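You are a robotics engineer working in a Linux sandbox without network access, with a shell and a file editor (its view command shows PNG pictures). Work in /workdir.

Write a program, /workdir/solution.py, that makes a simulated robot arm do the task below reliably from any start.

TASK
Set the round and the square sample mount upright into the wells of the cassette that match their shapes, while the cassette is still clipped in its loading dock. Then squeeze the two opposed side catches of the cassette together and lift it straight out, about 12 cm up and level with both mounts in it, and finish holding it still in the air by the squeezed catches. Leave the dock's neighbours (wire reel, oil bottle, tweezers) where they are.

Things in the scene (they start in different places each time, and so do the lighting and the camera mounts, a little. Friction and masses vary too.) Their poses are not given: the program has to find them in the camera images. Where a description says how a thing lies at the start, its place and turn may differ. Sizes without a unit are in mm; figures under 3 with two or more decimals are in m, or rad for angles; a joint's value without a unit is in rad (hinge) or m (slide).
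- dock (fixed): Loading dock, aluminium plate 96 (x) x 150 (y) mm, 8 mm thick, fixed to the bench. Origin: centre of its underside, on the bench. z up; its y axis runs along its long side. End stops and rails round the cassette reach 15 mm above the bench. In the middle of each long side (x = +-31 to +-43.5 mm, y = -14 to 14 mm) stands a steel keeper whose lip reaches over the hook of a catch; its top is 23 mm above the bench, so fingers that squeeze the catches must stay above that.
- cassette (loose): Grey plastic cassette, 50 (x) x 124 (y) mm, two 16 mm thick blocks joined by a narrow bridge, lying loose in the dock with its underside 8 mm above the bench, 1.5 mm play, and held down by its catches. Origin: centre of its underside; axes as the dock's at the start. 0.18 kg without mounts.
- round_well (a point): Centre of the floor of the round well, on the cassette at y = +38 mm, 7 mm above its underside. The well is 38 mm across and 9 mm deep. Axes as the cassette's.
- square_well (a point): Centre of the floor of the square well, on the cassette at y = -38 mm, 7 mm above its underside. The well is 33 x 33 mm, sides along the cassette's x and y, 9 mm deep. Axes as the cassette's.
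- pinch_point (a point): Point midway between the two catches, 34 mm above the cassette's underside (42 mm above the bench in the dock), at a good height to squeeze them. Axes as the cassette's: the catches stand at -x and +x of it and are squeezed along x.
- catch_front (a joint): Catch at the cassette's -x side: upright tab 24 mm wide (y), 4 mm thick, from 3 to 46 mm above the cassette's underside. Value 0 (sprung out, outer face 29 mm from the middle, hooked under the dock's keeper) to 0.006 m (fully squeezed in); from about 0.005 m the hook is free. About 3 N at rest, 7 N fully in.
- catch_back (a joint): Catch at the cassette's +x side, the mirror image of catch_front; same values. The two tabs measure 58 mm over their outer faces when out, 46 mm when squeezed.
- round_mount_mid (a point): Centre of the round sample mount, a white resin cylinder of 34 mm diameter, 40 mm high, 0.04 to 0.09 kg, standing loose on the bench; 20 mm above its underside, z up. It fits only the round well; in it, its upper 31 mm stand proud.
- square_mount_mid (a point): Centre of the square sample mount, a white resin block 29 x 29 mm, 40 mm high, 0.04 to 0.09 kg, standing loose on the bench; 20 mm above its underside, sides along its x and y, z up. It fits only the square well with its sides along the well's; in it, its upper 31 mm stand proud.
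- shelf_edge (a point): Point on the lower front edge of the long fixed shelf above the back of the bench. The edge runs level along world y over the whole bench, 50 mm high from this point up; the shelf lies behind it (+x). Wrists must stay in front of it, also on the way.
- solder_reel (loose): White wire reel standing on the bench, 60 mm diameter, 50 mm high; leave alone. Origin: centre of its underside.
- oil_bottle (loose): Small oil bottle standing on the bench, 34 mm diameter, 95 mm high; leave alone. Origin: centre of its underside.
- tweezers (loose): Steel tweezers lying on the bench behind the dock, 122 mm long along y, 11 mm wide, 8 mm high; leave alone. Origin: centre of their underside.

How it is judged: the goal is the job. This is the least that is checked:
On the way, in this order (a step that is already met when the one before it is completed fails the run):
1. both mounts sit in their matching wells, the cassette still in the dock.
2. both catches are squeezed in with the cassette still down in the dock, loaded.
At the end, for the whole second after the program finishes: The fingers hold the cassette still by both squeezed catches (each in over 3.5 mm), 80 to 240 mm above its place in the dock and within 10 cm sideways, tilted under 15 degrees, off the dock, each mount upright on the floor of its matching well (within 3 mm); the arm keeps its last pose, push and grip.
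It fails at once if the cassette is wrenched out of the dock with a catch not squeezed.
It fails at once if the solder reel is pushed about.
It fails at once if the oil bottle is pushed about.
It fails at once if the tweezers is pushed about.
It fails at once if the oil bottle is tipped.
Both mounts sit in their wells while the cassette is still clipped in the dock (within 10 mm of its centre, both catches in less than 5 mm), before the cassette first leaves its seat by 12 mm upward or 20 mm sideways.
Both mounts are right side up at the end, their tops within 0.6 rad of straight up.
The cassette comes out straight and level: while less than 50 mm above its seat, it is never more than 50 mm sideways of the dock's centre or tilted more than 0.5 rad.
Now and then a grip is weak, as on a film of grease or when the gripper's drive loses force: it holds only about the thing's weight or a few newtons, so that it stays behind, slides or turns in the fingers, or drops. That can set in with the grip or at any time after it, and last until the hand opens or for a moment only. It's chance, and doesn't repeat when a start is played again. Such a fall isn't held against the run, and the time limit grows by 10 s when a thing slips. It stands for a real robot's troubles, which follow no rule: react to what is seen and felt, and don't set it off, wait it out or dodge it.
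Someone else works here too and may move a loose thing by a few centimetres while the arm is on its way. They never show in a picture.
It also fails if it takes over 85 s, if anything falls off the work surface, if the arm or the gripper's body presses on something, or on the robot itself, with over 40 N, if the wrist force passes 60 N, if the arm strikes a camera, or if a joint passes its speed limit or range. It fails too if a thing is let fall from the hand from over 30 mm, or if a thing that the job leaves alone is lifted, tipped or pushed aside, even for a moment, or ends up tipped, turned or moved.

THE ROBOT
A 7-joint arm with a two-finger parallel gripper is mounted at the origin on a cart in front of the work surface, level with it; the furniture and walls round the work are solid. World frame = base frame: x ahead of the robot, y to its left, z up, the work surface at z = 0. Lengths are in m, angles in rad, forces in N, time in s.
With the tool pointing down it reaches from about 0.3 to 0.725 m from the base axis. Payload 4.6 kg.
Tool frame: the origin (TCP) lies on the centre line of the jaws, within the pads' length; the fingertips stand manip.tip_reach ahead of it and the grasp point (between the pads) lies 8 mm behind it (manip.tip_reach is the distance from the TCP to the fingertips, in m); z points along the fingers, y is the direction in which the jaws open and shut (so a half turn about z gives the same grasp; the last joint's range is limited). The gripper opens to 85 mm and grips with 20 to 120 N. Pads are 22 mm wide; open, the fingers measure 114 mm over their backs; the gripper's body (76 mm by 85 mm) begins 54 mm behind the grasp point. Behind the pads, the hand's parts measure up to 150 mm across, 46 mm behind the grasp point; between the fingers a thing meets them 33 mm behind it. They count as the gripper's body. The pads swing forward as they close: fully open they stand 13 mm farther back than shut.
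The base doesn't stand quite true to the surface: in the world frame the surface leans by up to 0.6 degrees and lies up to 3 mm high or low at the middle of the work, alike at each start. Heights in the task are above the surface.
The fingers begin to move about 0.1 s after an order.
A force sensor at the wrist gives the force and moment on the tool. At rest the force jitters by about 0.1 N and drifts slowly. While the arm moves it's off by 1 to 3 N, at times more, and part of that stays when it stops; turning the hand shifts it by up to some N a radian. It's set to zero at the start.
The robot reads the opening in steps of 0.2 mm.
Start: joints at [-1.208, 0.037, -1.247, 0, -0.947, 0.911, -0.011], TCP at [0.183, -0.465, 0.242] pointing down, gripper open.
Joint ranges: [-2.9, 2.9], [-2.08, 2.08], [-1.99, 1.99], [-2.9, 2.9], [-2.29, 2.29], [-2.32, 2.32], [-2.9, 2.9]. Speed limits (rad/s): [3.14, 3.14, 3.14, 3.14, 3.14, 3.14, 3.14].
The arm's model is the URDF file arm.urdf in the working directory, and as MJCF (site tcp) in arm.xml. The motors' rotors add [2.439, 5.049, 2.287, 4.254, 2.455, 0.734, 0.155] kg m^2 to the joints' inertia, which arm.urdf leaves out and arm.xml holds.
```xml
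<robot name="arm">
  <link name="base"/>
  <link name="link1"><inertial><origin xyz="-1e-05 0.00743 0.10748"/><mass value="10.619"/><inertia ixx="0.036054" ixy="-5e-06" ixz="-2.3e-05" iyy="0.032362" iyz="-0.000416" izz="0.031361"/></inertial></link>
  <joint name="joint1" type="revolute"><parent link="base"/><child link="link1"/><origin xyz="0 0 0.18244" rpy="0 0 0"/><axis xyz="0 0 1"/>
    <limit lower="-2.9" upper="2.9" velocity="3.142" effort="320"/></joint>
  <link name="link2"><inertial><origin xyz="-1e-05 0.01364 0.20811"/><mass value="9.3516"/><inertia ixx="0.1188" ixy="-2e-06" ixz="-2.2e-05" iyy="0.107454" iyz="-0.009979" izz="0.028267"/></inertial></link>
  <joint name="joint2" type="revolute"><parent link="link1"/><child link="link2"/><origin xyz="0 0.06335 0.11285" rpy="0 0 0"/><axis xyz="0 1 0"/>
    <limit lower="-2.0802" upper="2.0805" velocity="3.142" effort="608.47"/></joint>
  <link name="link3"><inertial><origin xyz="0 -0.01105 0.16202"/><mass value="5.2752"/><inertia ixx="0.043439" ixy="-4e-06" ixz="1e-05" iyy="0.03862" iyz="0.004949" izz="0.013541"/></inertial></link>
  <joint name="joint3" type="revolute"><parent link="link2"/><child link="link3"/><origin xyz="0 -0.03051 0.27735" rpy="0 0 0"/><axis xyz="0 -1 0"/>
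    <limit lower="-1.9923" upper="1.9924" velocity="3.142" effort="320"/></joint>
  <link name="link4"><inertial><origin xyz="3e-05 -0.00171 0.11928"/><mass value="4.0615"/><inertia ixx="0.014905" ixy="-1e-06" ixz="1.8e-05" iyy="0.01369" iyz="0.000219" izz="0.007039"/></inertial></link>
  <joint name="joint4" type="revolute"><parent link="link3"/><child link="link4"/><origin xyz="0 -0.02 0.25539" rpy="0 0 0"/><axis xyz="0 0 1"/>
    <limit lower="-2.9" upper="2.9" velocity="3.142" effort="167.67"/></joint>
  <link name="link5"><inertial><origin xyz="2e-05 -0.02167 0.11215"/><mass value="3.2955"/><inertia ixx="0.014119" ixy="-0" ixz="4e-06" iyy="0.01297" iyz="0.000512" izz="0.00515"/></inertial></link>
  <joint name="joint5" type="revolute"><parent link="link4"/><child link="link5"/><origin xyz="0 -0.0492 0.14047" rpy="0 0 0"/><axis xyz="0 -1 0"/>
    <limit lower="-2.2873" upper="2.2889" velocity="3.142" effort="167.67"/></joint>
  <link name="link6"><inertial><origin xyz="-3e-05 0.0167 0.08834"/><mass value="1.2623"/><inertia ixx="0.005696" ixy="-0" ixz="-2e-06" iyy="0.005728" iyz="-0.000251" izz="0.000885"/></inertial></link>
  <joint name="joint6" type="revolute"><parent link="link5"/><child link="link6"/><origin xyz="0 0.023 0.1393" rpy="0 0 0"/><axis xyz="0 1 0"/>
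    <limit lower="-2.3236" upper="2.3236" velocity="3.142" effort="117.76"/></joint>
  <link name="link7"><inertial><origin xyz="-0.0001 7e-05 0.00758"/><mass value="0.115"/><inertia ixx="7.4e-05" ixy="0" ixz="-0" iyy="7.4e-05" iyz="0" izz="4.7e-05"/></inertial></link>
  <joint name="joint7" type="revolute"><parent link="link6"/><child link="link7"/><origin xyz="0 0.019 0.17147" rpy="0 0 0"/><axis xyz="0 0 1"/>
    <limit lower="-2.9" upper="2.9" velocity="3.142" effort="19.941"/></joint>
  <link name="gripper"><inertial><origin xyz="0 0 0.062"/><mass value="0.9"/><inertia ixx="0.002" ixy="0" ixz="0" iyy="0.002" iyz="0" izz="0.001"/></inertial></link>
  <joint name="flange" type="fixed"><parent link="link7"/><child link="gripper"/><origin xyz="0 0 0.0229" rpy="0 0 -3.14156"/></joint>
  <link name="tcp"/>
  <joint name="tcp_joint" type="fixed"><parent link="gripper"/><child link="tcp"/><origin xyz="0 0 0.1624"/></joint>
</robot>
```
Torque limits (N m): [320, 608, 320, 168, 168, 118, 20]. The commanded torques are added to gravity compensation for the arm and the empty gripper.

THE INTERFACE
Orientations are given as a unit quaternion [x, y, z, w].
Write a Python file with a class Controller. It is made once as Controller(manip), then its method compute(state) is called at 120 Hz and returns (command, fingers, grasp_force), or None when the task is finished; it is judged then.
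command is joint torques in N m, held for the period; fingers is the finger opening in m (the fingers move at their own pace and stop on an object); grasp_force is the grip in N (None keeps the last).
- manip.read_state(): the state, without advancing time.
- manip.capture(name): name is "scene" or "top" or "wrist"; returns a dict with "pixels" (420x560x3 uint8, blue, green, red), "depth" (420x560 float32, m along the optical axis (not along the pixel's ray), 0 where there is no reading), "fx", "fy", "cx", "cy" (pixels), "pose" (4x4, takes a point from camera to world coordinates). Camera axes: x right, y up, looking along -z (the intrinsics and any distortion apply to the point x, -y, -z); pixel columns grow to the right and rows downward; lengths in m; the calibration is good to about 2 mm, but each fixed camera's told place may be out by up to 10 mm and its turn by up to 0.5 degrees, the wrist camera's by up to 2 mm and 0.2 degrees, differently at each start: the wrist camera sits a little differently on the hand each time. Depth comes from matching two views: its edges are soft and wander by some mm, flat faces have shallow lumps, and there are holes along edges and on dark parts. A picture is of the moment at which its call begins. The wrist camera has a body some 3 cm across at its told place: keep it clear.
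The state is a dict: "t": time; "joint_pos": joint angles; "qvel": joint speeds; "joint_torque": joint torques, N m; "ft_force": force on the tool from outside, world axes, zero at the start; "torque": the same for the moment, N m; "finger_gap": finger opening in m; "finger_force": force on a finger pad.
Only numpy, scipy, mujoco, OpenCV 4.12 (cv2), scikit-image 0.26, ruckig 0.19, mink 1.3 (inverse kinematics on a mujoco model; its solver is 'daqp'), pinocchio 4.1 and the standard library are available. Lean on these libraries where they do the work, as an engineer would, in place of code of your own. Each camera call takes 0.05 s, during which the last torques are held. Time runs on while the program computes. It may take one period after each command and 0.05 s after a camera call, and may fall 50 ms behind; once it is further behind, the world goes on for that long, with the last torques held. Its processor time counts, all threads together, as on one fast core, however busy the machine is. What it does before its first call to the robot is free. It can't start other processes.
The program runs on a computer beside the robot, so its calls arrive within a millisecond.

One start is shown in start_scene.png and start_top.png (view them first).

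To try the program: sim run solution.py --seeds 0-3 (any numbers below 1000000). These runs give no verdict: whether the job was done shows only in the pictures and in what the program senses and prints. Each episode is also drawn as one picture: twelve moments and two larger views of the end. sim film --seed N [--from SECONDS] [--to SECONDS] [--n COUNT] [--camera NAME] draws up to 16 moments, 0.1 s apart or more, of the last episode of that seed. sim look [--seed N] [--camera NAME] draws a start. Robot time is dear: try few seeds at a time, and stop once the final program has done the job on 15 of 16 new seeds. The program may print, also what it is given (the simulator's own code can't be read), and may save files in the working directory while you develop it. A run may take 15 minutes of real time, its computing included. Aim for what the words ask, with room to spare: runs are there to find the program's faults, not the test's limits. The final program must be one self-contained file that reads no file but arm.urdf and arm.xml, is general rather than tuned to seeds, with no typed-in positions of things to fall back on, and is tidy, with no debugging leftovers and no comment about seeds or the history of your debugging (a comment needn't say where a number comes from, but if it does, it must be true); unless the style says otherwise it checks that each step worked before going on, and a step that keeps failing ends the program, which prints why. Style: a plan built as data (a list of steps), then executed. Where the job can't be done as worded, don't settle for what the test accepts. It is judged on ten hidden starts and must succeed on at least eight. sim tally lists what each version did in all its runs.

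View /workdir/start_scene.png

View /workdir/start_top.png

```bash
cd /workdir; ls -la; cat arm.xml; sim --help; sim run --help; nproc
```

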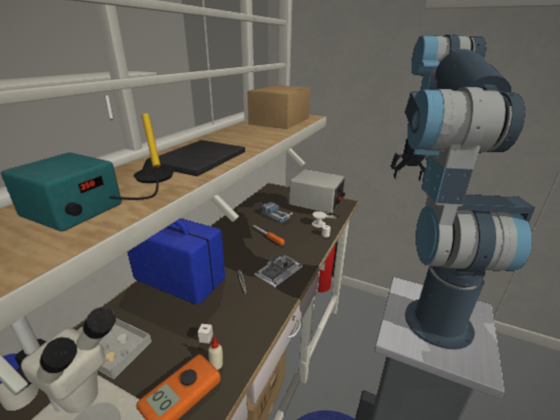

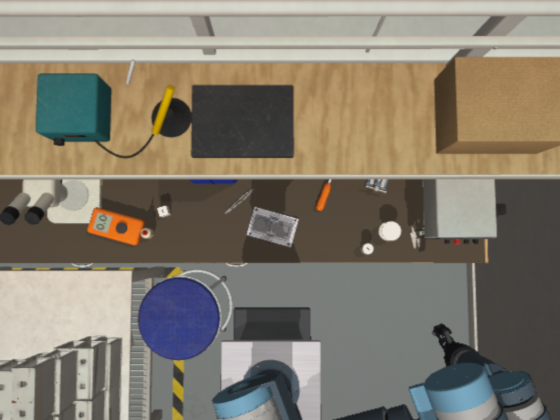

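```text
total 504
drwxr-xr-x  3 agent agent   4096 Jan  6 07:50 .
drwxr-xr-x 23 root  root    4096 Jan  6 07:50 ..
-rw-r--r--  1 agent agent   3485 Jan  1  1970 arm.urdf
-rw-r--r--  1 agent agent   2422 Jan  1  1970 arm.xml
drwxr-xr-x  2 agent agent   4096 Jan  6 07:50 pics
-rw-r--r--  1 agent agent 261146 Jan  1  1970 start_scene.png
-rw-r--r--  1 agent agent 233081 Jan  1  1970 start_top.png
<mujoco model="arm">
  <compiler angle="radian" eulerseq="XYZ"/>
  <worldbody>
    <body name="link1" pos="0 0 0.18244" euler="0 0 0">
      <joint name="joint1" axis="0 0 1" range="-2.9 2.9" armature="2.44"/>
      <inertial pos="-1e-05 0.00743 0.10748" mass="10.619" fullinertia="0.036054 0.032362 0.031361 -5e-06 -2.3e-05 -0.000416"/>
      <body name="link2" pos="0 0.06335 0.11285" euler="0 0 0">
        <joint name="joint2" axis="0 1 0" range="-2.0802 2.0805" armature="5.05"/>
        <inertial pos="-1e-05 0.01364 0.20811" mass="9.3516" fullinertia="0.1188 0.107454 0.028267 -2e-06 -2.2e-05 -0.009979"/>
        <body name="link3" pos="0 -0.03051 0.27735" euler="0 0 0">
          <joint name="joint3" axis="0 -1 0" range="-1.9923 1.9924" armature="2.29"/>
          <inertial pos="0 -0.01105 0.16202" mass="5.2752" fullinertia="0.043439 0.03862 0.013541 -4e-06 1e-05 0.004949"/>
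          <body name="link4" pos="0 -0.02 0.25539" euler="0 0 0">
            <joint name="joint4" axis="0 0 1" range="-2.9 2.9" armature="4.25"/>
            <inertial pos="3e-05 -0.00171 0.11928" mass="4.0615" fullinertia="0.014905 0.01369 0.007039 -1e-06 1.8e-05 0.000219"/>
            <body name="link5" pos="0 -0.0492 0.14047" euler="0 0 0">
              <joint name="joint5" axis="0 -1 0" range="-2.2873 2.2889" armature="2.46"/>
              <inertial pos="2e-05 -0.02167 0.11215" mass="3.2955" fullinertia="0.014119 0.01297 0.00515 -0 4e-06 0.000512"/>
              <body name="link6" pos="0 0.023 0.1393" euler="0 0 0">
                <joint name="joint6" axis="0 1 0" range="-2.3236 2.3236" armature="0.734"/>
                <inertial pos="-3e-05 0.0167 0.08834" mass="1.2623" fullinertia="0.005696 0.005728 0.000885 -0 -2e-06 -0.000251"/>
                <body name="link7" pos="0 0.019 0.17147" euler="0 0 0">
                  <joint name="joint7" axis="0 0 1" range="-2.9 2.9" armature="0.155"/>
                  <inertial pos="-0.0001 7e-05 0.00758" mass="0.115" fullinertia="7.4e-05 7.4e-05 4.7e-05 0 -0 0"/>
                  <body name="gripper" pos="0 0 0.0229" euler="0 0 -3.14156">
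                    <inertial pos="0 0 0.062" mass="0.9" diaginertia="0.002 0.002 0.001"/>
                    <site name="tcp" pos="0 0 0.1624"/>
                  </body>
                </body>
              </body>
            </body>
          </body>
        </body>
      </body>
    </body>
  </worldbody>
</mujoco>usage: sim [-h] {run,look,film,tally} ...

positional arguments:
  {run,look,film,tally}

options:
  -h, --help            show this help message and exit
usage: sim run [-h] [--seeds SEEDS] [--film] program

positional arguments:
  program

options:
  -h, --help     show this help message and exit
  --seeds SEEDS
  --film
4
```

```bash
cd /workdir; sim look --help; sim film --help; for s in 1 2 3 4; do sim look --seed $s --camera top; done; sim look --seed 1 --camera wrist; ls pics; python -c "import matplotlib; print('mpl')"
```

```text
usage: sim look [-h] [--seed SEED] [--camera CAMERA]

options:
  -h, --help       show this help message and exit
  --seed SEED
  --camera CAMERA
usage: sim film [-h] [--seed SEED] [--from START] [--to STOP] [--n N]
                [--camera CAMERA]

options:
  -h, --help       show this help message and exit
  --seed SEED
  --from START
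  --to STOP
  --n N
  --camera CAMERA
picture: /workdir/pics/look_1.png
picture: /workdir/pics/look_2.png
picture: /workdir/pics/look_3.png
picture: /workdir/pics/look_4.png
picture: /workdir/pics/look_5.png
look_1.png
look_2.png
look_3.png
look_4.png
look_5.png
Traceback (most recent call last):
  File "<string>", line 1, in <module>
    import matplotlib; print('mpl')
    ^^^^^^^^^^^^^^^^^
ModuleNotFoundError: No module named 'matplotlib'
```

```bash
cd /workdir; python -c "
import cv2,numpy as np
ims=[cv2.imread(f'pics/look_{i}.png') for i in range(1,5)]
print(ims[0].shape)
cv2.imwrite('pics/m.png',np.vstack([cv2.resize(i[150:300],None,fx=2.5,fy=2.5,interpolation=cv2.INTER_CUBIC) for i in ims]))"
```

View /workdir/pics/m.png

View /workdir/pics/look_5.png

```text
(420, 560, 3)
```

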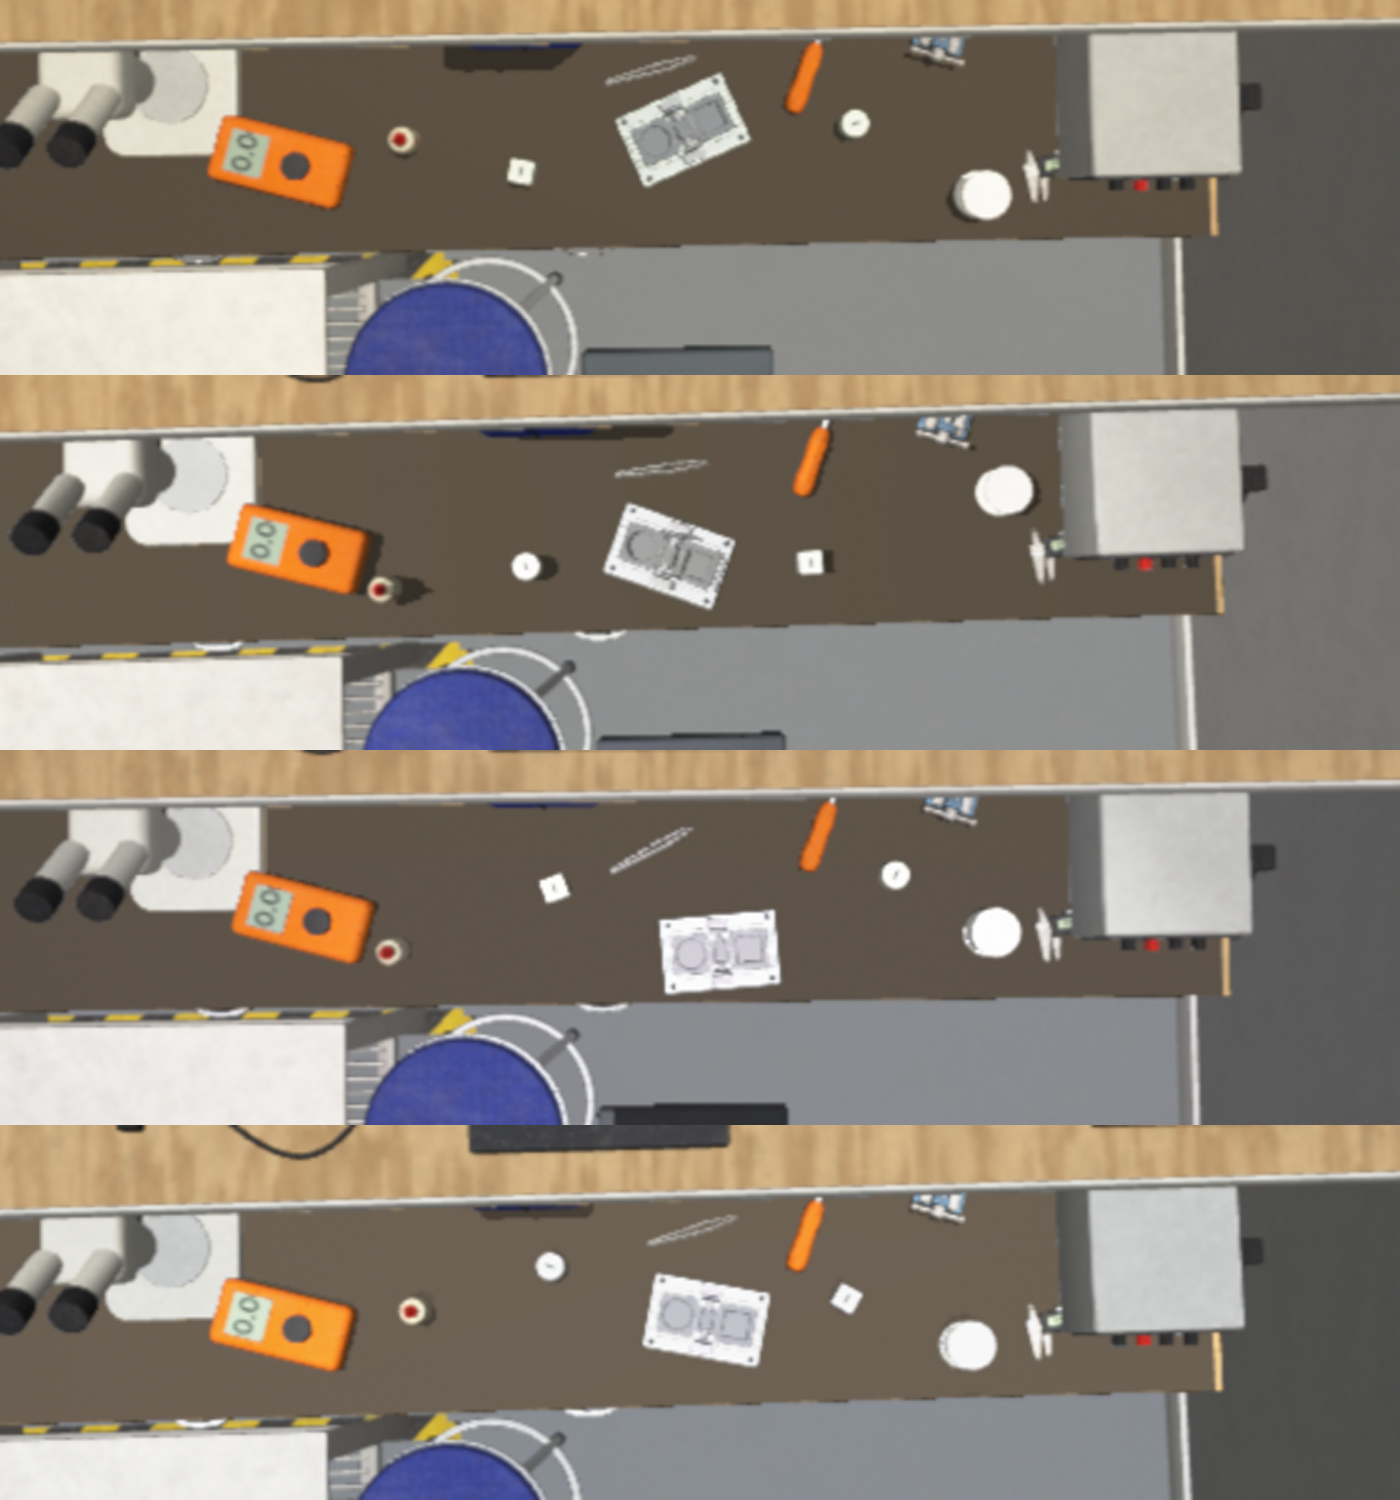

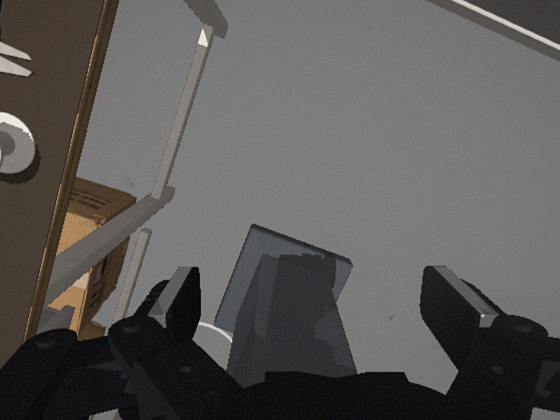

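```bash
cd /workdir; mkdir -p data; cat > cap.py <<'E'
import numpy as np, pickle, time
class Controller:
    def __init__(s, m):
        s.m=m; print([a for a in dir(m) if not a.startswith('_')], m.tip_reach)
    def compute(s, st):
        print(st)
        d={n:s.m.capture(n) for n in ('top','scene','wrist')}
        d['st']=st
        for n in ('top','scene','wrist'):
            print(n,{k:v for k,v in d[n].items() if k not in('pixels','depth')})
        pickle.dump(d,open('data/cap_%d.pkl'%int(time.time()*1000),'wb'))
        return None
E
sim run cap.py --seeds 0-2; ls data
```

```text
seed 0: ran (1.45 s)
  peaks (forces smoothed over 0.04 s; joint_speed as a share of its limit): {'wrist_N': 0.03, 'joint_speed': 0.0}
  printed:
    ['MotionError', 'capture', 'read_state', 'tip_reach'] 0.011
    {'t': 0.0, 'joint_pos': array([-1.20832459e+00,  3.71664425e-02, -1.24715806e+00,  6.99219834e-05,
           -9.47185317e-01,  9.10627064e-01, -1.12500720e-02]), 'qvel': array([-7.37871161e-04, -3.05974804e-04, -6.06864964e-04, -2.39777296e-05,
            3.46176530e-04,  1.13031735e-03,  1.11801396e-04]), 'joint_torque': array([-2.39359295e-01, -5.07735226e+01,  4.82878776e+01, -2.49207367e+00,
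            5.26300546e+00,  2.52429832e-02,  4.16940522e-03]), 'ft_force': array([0., 0., 0.]), 'torque': array([-0.00307815, -0.00199106, -0.00463003]), 'finger_force': 0.0, 'finger_gap': 0.085338}
    top {'fx': 467.80753736091987, 'fy': 467.80753736091987, 'cx': 274.9737752586082, 'cy': 209.70318148381764, 'pose': array([[-1.69359705e-04,  9.98490304e-01, -5.49279934e-02,
             4.76137413e-01],
           [-9.99992481e-01,  4.36960907e-05,  3.87759576e-03,
             1.16317842e-02],
           [ 3.87414190e-03,  5.49282371e-02,  9.98482789e-01,
             1.52550859e+00],
           [ 0.00000000e+00,  0.00000000e+00,  0.00000000e+00,
             1.00000000e+00]])}
    scene {'fx': 319.8335073745219, 'fy': 319.8335073745219, 'cx': 278.93245934638685, 'cy': 211.88320301638353, 'pose': array([[-0.91783454,  0.16241717, -0.36221598,  0.13742786],
           [-0.39606642, -0.43598099,  0.80811631,  0.80736299],
           [-0.02666732,  0.88517865,  0.46448639,  0.68552798],
           [ 0.        ,  0.        ,  0.        ,  1.        ]])}
    wrist {'fx': 366.27837452945664, 'fy': 366.27837452945664, 'cx': 278.6499432588183, 'cy': 209.2142480497825, 'pose': array([[-9.31423759e-01,  3.51403901e-01,  9.46841075e-02,
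             2.18469441e-01],
           [-3.63936494e-01, -8.99421344e-01, -2.42056761e-01,
            -5.21392777e-01],
           [ 1.01217239e-04, -2.59916420e-01,  9.65631112e-01,
             3.74177049e-01],
           [ 0.00000000e+00,  0.00000000e+00,  0.00000000e+00,
             1.00000000e+00]])}
seed 1: ran (1.45 s)
  peaks (forces smoothed over 0.04 s; joint_speed as a share of its limit): {'wrist_N': 0.03, 'joint_speed': 0.0}
  printed:
    ['MotionError', 'capture', 'read_state', 'tip_reach'] 0.011
    {'t': 0.0, 'joint_pos': array([-1.20829256e+00,  3.71958020e-02, -1.24720274e+00,  3.80336497e-05,
           -9.47176267e-01,  9.10711801e-01, -1.13133934e-02]), 'qvel': array([-6.30697253e-04, -3.37914515e-05,  7.91426816e-04,  6.10057852e-04,
            4.38175335e-04,  5.74001100e-04,  3.21774616e-04]), 'joint_torque': array([-2.38751278e-01, -5.07689984e+01,  4.82900526e+01, -2.48668808e+00,
            5.26703558e+00,  2.69806027e-02,  4.09856801e-03]), 'ft_force': array([0., 0., 0.]), 'torque': array([ 0.00456896, -0.01045356,  0.00309279]), 'finger_force': 0.0, 'finger_gap': 0.085338}
    top {'fx': 467.80753736091987, 'fy': 467.80753736091987, 'cx': 274.9737752586082, 'cy': 209.70318148381764, 'pose': array([[-0.01920233,  0.99934347, -0.03072302,  0.47101879],
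           [-0.99979721, -0.01900643,  0.00665567,  0.00242988],
           [ 0.00606736,  0.0308446 ,  0.99950578,  1.51783927],
           [ 0.        ,  0.        ,  0.        ,  1.        ]])}
    scene {'fx': 319.8335073745219, 'fy': 319.8335073745219, 'cx': 278.93245934638685, 'cy': 211.88320301638353, 'pose': array([[-0.89896882,  0.19717202, -0.39112435,  0.15533711],
           [-0.43788768, -0.42588353,  0.79175602,  0.82691309],
           [-0.01046128,  0.88303251,  0.46919521,  0.68443414],
           [ 0.        ,  0.        ,  0.        ,  1.        ]])}
    wrist {'fx': 366.27837452945664, 'fy': 366.27837452945664, 'cx': 278.6499432588183, 'cy': 209.2142480497825, 'pose': array([[-9.31423759e-01,  3.51403901e-01,  9.46841075e-02,
             2.18468266e-01],
           [-3.63936494e-01, -8.99421344e-01, -2.42056761e-01,
            -5.21393089e-01],
           [ 1.01217239e-04, -2.59916420e-01,  9.65631112e-01,
             3.74175819e-01],
           [ 0.00000000e+00,  0.00000000e+00,  0.00000000e+00,
             1.00000000e+00]])}
seed 2: ran (1.45 s)
  peaks (forces smoothed over 0.04 s; joint_speed as a share of its limit): {'wrist_N': 0.03, 'joint_speed': 0.0}
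  printed:
    ['MotionError', 'capture', 'read_state', 'tip_reach'] 0.011
    {'t': 0.0, 'joint_pos': array([-1.20824944e+00,  3.71968985e-02, -1.24718214e+00,  6.69345389e-05,
           -9.47211121e-01,  9.10737503e-01, -1.12920434e-02]), 'qvel': array([ 4.51905834e-04,  2.58628746e-04,  4.39330677e-04, -5.58288444e-04,
            3.47700586e-04,  2.00039162e-04,  9.52221386e-05]), 'joint_torque': array([-2.39440913e-01, -5.07731511e+01,  4.82832908e+01, -2.49212301e+00,
            5.26424492e+00,  2.55500359e-02, -7.24259869e-04]), 'ft_force': array([0., 0., 0.]), 'torque': array([ 0.00115068,  0.00600315, -0.00326954]), 'finger_force': 0.0, 'finger_gap': 0.085338}
    top {'fx': 467.80753736091987, 'fy': 467.80753736091987, 'cx': 274.9737752586082, 'cy': 209.70318148381764, 'pose': array([[-3.00375289e-02,  9.98049336e-01, -5.47290576e-02,
             4.60570161e-01],
           [-9.99544854e-01, -3.01456415e-02, -1.15076077e-03,
            -6.91523915e-03],
           [-2.79835857e-03,  5.46695819e-02,  9.98500579e-01,
             1.55113282e+00],
           [ 0.00000000e+00,  0.00000000e+00,  0.00000000e+00,
             1.00000000e+00]])}
    scene {'fx': 319.8335073745219, 'fy': 319.8335073745219, 'cx': 278.93245934638685, 'cy': 211.88320301638353, 'pose': array([[-0.90405672,  0.19937985, -0.37805968,  0.13144975],
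           [-0.4273961 , -0.42945609,  0.79555015,  0.8102987 ],
           [-0.00374336,  0.88080369,  0.47346684,  0.69010551],
           [ 0.        ,  0.        ,  0.        ,  1.        ]])}
    wrist {'fx': 366.27837452945664, 'fy': 366.27837452945664, 'cx': 278.6499432588183, 'cy': 209.2142480497825, 'pose': array([[-9.31423759e-01,  3.51403901e-01,  9.46841075e-02,
             2.18467759e-01],
           [-3.63936494e-01, -8.99421344e-01, -2.42056761e-01,
            -5.21395488e-01],
           [ 1.01217239e-04, -2.59916420e-01,  9.65631112e-01,
             3.74174360e-01],
           [ 0.00000000e+00,  0.00000000e+00,  0.00000000e+00,
             1.00000000e+00]])}
3 run
cap_1799222036448.pkl
cap_1799222036551.pkl
cap_1799222036706.pkl
```

```bash
cd /workdir; cat > util.py <<'E'
import numpy as np, cv2, pickle, glob
def cloud(c):
    d=c['depth']; v,u=np.mgrid[:d.shape[0],:d.shape[1]]
    p=np.stack([(u-c['cx'])/c['fx']*d,-(v-c['cy'])/c['fy']*d,-d],-1)
    return p@c['pose'][:3,:3].T+c['pose'][:3,3]
def col(z,lo,hi,ok):
    im=cv2.applyColorMap(np.clip((z-lo)/(hi-lo)*255,0,255).astype(np.uint8),cv2.COLORMAP_TURBO); im[~ok]=0; return im
E
python - <<'E'
from util import *
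import mujoco
np.set_printoptions(precision=4,suppress=True)
fs=sorted(glob.glob('data/cap_*'))
rows=[]
for f in fs:
    d=pickle.load(open(f,'rb')); c=d['top']; P=cloud(c); ok=c['depth']>0
    rows.append(cv2.resize(col(P[...,2],-0.02,0.07,ok)[160:280],None,fx=2.5,fy=2.5,interpolation=0))
    m=ok&(P[...,2]>0.2)&(abs(P[...,1])<0.2)&(P[...,0]>0.4)
    print(np.percentile(P[m][:,0],[0,.2,1,5]))
    print(P[168:184,310])
    c=d['scene']; Q=cloud(c); ok=c['depth']>0
    m=ok&(Q[...,2]>0.25)&(Q[...,2]<0.7)&(abs(Q[...,1])<0.4)&(Q[...,0]>0.4)
    q=Q[m]; q=q[q[:,0]<np.percentile(q[:,0],1)+.015]; print('scene',np.percentile(q,[1,50,99],axis=0))
cv2.imwrite('pics/m.png',np.vstack(rows))
# side view
im=np.zeros((900,900,3),np.uint8)
for n,cl in(('scene',(0,255,0)),('top',(0,0,255))):
    c=d[n];Q=cloud(c)[c['depth']>0]; Q=Q[abs(Q[:,1])<0.45]
    u=((Q[:,0]-0.1)*1000).astype(int);v=((0.8-Q[:,2])*1000).astype(int);m=(u>=0)&(u<900)&(v>=0)&(v<900);im[v[m],u[m]]=cl
for k in range(9): im[k*100,::5]=255; im[::5,k*100]=255
cv2.imwrite('pics/m2.png',im)
M=mujoco.MjModel.from_xml_path('arm.xml');D=mujoco.MjData(M);D.qpos[:]=d['st']['joint_pos'];mujoco.mj_forward(M,D)
T=np.eye(4);T[:3,:3]=D.site_xmat[0].reshape(3,3);T[:3,3]=D.site_xpos[0];print(T);print(np.linalg.inv(T)@d['wrist']['pose']); print(D.xpos)
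E
```

View /workdir/pics/m.png

View /workdir/pics/m2.png

```text
[0.6286 0.6319 0.635  0.6496]
[[ 0.4606 -0.0069  1.5511]
 [ 0.4606 -0.0069  1.5511]
 [ 0.4606 -0.0069  1.5511]
 [ 0.4606 -0.0069  1.5511]
 [ 0.6639 -0.1234  0.0297]
 [ 0.6621 -0.1241  0.0189]
 [ 0.6603 -0.1249  0.0069]
 [ 0.657  -0.1248  0.007 ]
 [ 0.6535 -0.1246  0.008 ]
 [ 0.6501 -0.1244  0.0087]
 [ 0.646  -0.1238  0.0153]
 [ 0.6438 -0.1244  0.0058]
 [ 0.6393 -0.1236  0.0155]
 [ 0.6369 -0.1241  0.0074]
 [ 0.6333 -0.1238  0.0098]
 [ 0.6305 -0.124   0.0056]]
scene [[ 0.6161 -0.3801  0.3383]
 [ 0.6224  0.1927  0.3697]
 [ 0.633   0.3971  0.3884]]
[0.6157 0.6183 0.6215 0.6348]
[[ 0.471   0.0024  1.5178]
 [ 0.6465 -0.1231  0.014 ]
 [ 0.6443 -0.1238  0.0043]
 [ 0.6416 -0.1242 -0.0006]
 [ 0.6378 -0.1237  0.0043]
 [ 0.6352 -0.1241 -0.0015]
 [ 0.6316 -0.1238  0.0016]
 [ 0.6287 -0.124  -0.0023]
 [ 0.6255 -0.124  -0.0023]
 [ 0.6217 -0.1235  0.0024]
 [ 0.6187 -0.1236  0.0006]
 [ 0.6152 -0.1233  0.0031]
 [ 0.6118 -0.1231  0.0042]
 [ 0.6084 -0.1229  0.0063]
 [ 0.6045 -0.1223  0.0127]
 [ 0.6018 -0.1227  0.0071]]
scene [[ 0.628  -0.3721  0.3409]
 [ 0.6326  0.1971  0.3728]
 [ 0.6439  0.3972  0.391 ]]
[0.6278 0.6304 0.6329 0.6479]
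[[ 0.6398 -0.0779  0.3961]
 [ 0.6368 -0.0776  0.3998]
 [ 0.6355 -0.0782  0.392 ]
 [ 0.6338 -0.0787  0.386 ]
 [ 0.4761  0.0116  1.5255]
 [ 0.4761  0.0116  1.5255]
 [ 0.4761  0.0116  1.5255]
 [ 0.4761  0.0116  1.5255]
 [ 0.4761  0.0116  1.5255]
 [ 0.6653 -0.1078  0.0172]
 [ 0.664  -0.1091  0.0013]
 [ 0.6614 -0.1095 -0.0042]
 [ 0.6576 -0.1091 -0.    ]
 [ 0.6532 -0.1084  0.0096]
 [ 0.6511 -0.1092 -0.0005]
 [ 0.6471 -0.1087  0.0054]]
scene [[ 0.6092 -0.3725  0.3497]
 [ 0.6153  0.192   0.3807]
 [ 0.6257  0.3969  0.4   ]]
[[ 0.3651 -0.931  -0.0001  0.1825]
 [-0.931  -0.3651  0.0005 -0.4653]
 [-0.0005 -0.0001 -1.      0.2421]
 [ 0.      0.      0.      1.    ]]
[[-0.0012  0.9658  0.2594  0.0652]
 [ 1.      0.0012  0.0001 -0.013 ]
 [-0.0002  0.2594 -0.9658 -0.1322]
 [ 0.      0.      0.      1.    ]]
[[ 0.      0.      0.    ]
 [ 0.      0.      0.1824]
 [ 0.0592  0.0225  0.2953]
 [ 0.0344  0.002   0.5724]
 [ 0.1025 -0.2341  0.6446]
 [ 0.1043 -0.3776  0.6843]
 [ 0.1648 -0.4723  0.5988]
 [ 0.1826 -0.4654  0.4274]
 [ 0.1826 -0.4654  0.4045]]
```

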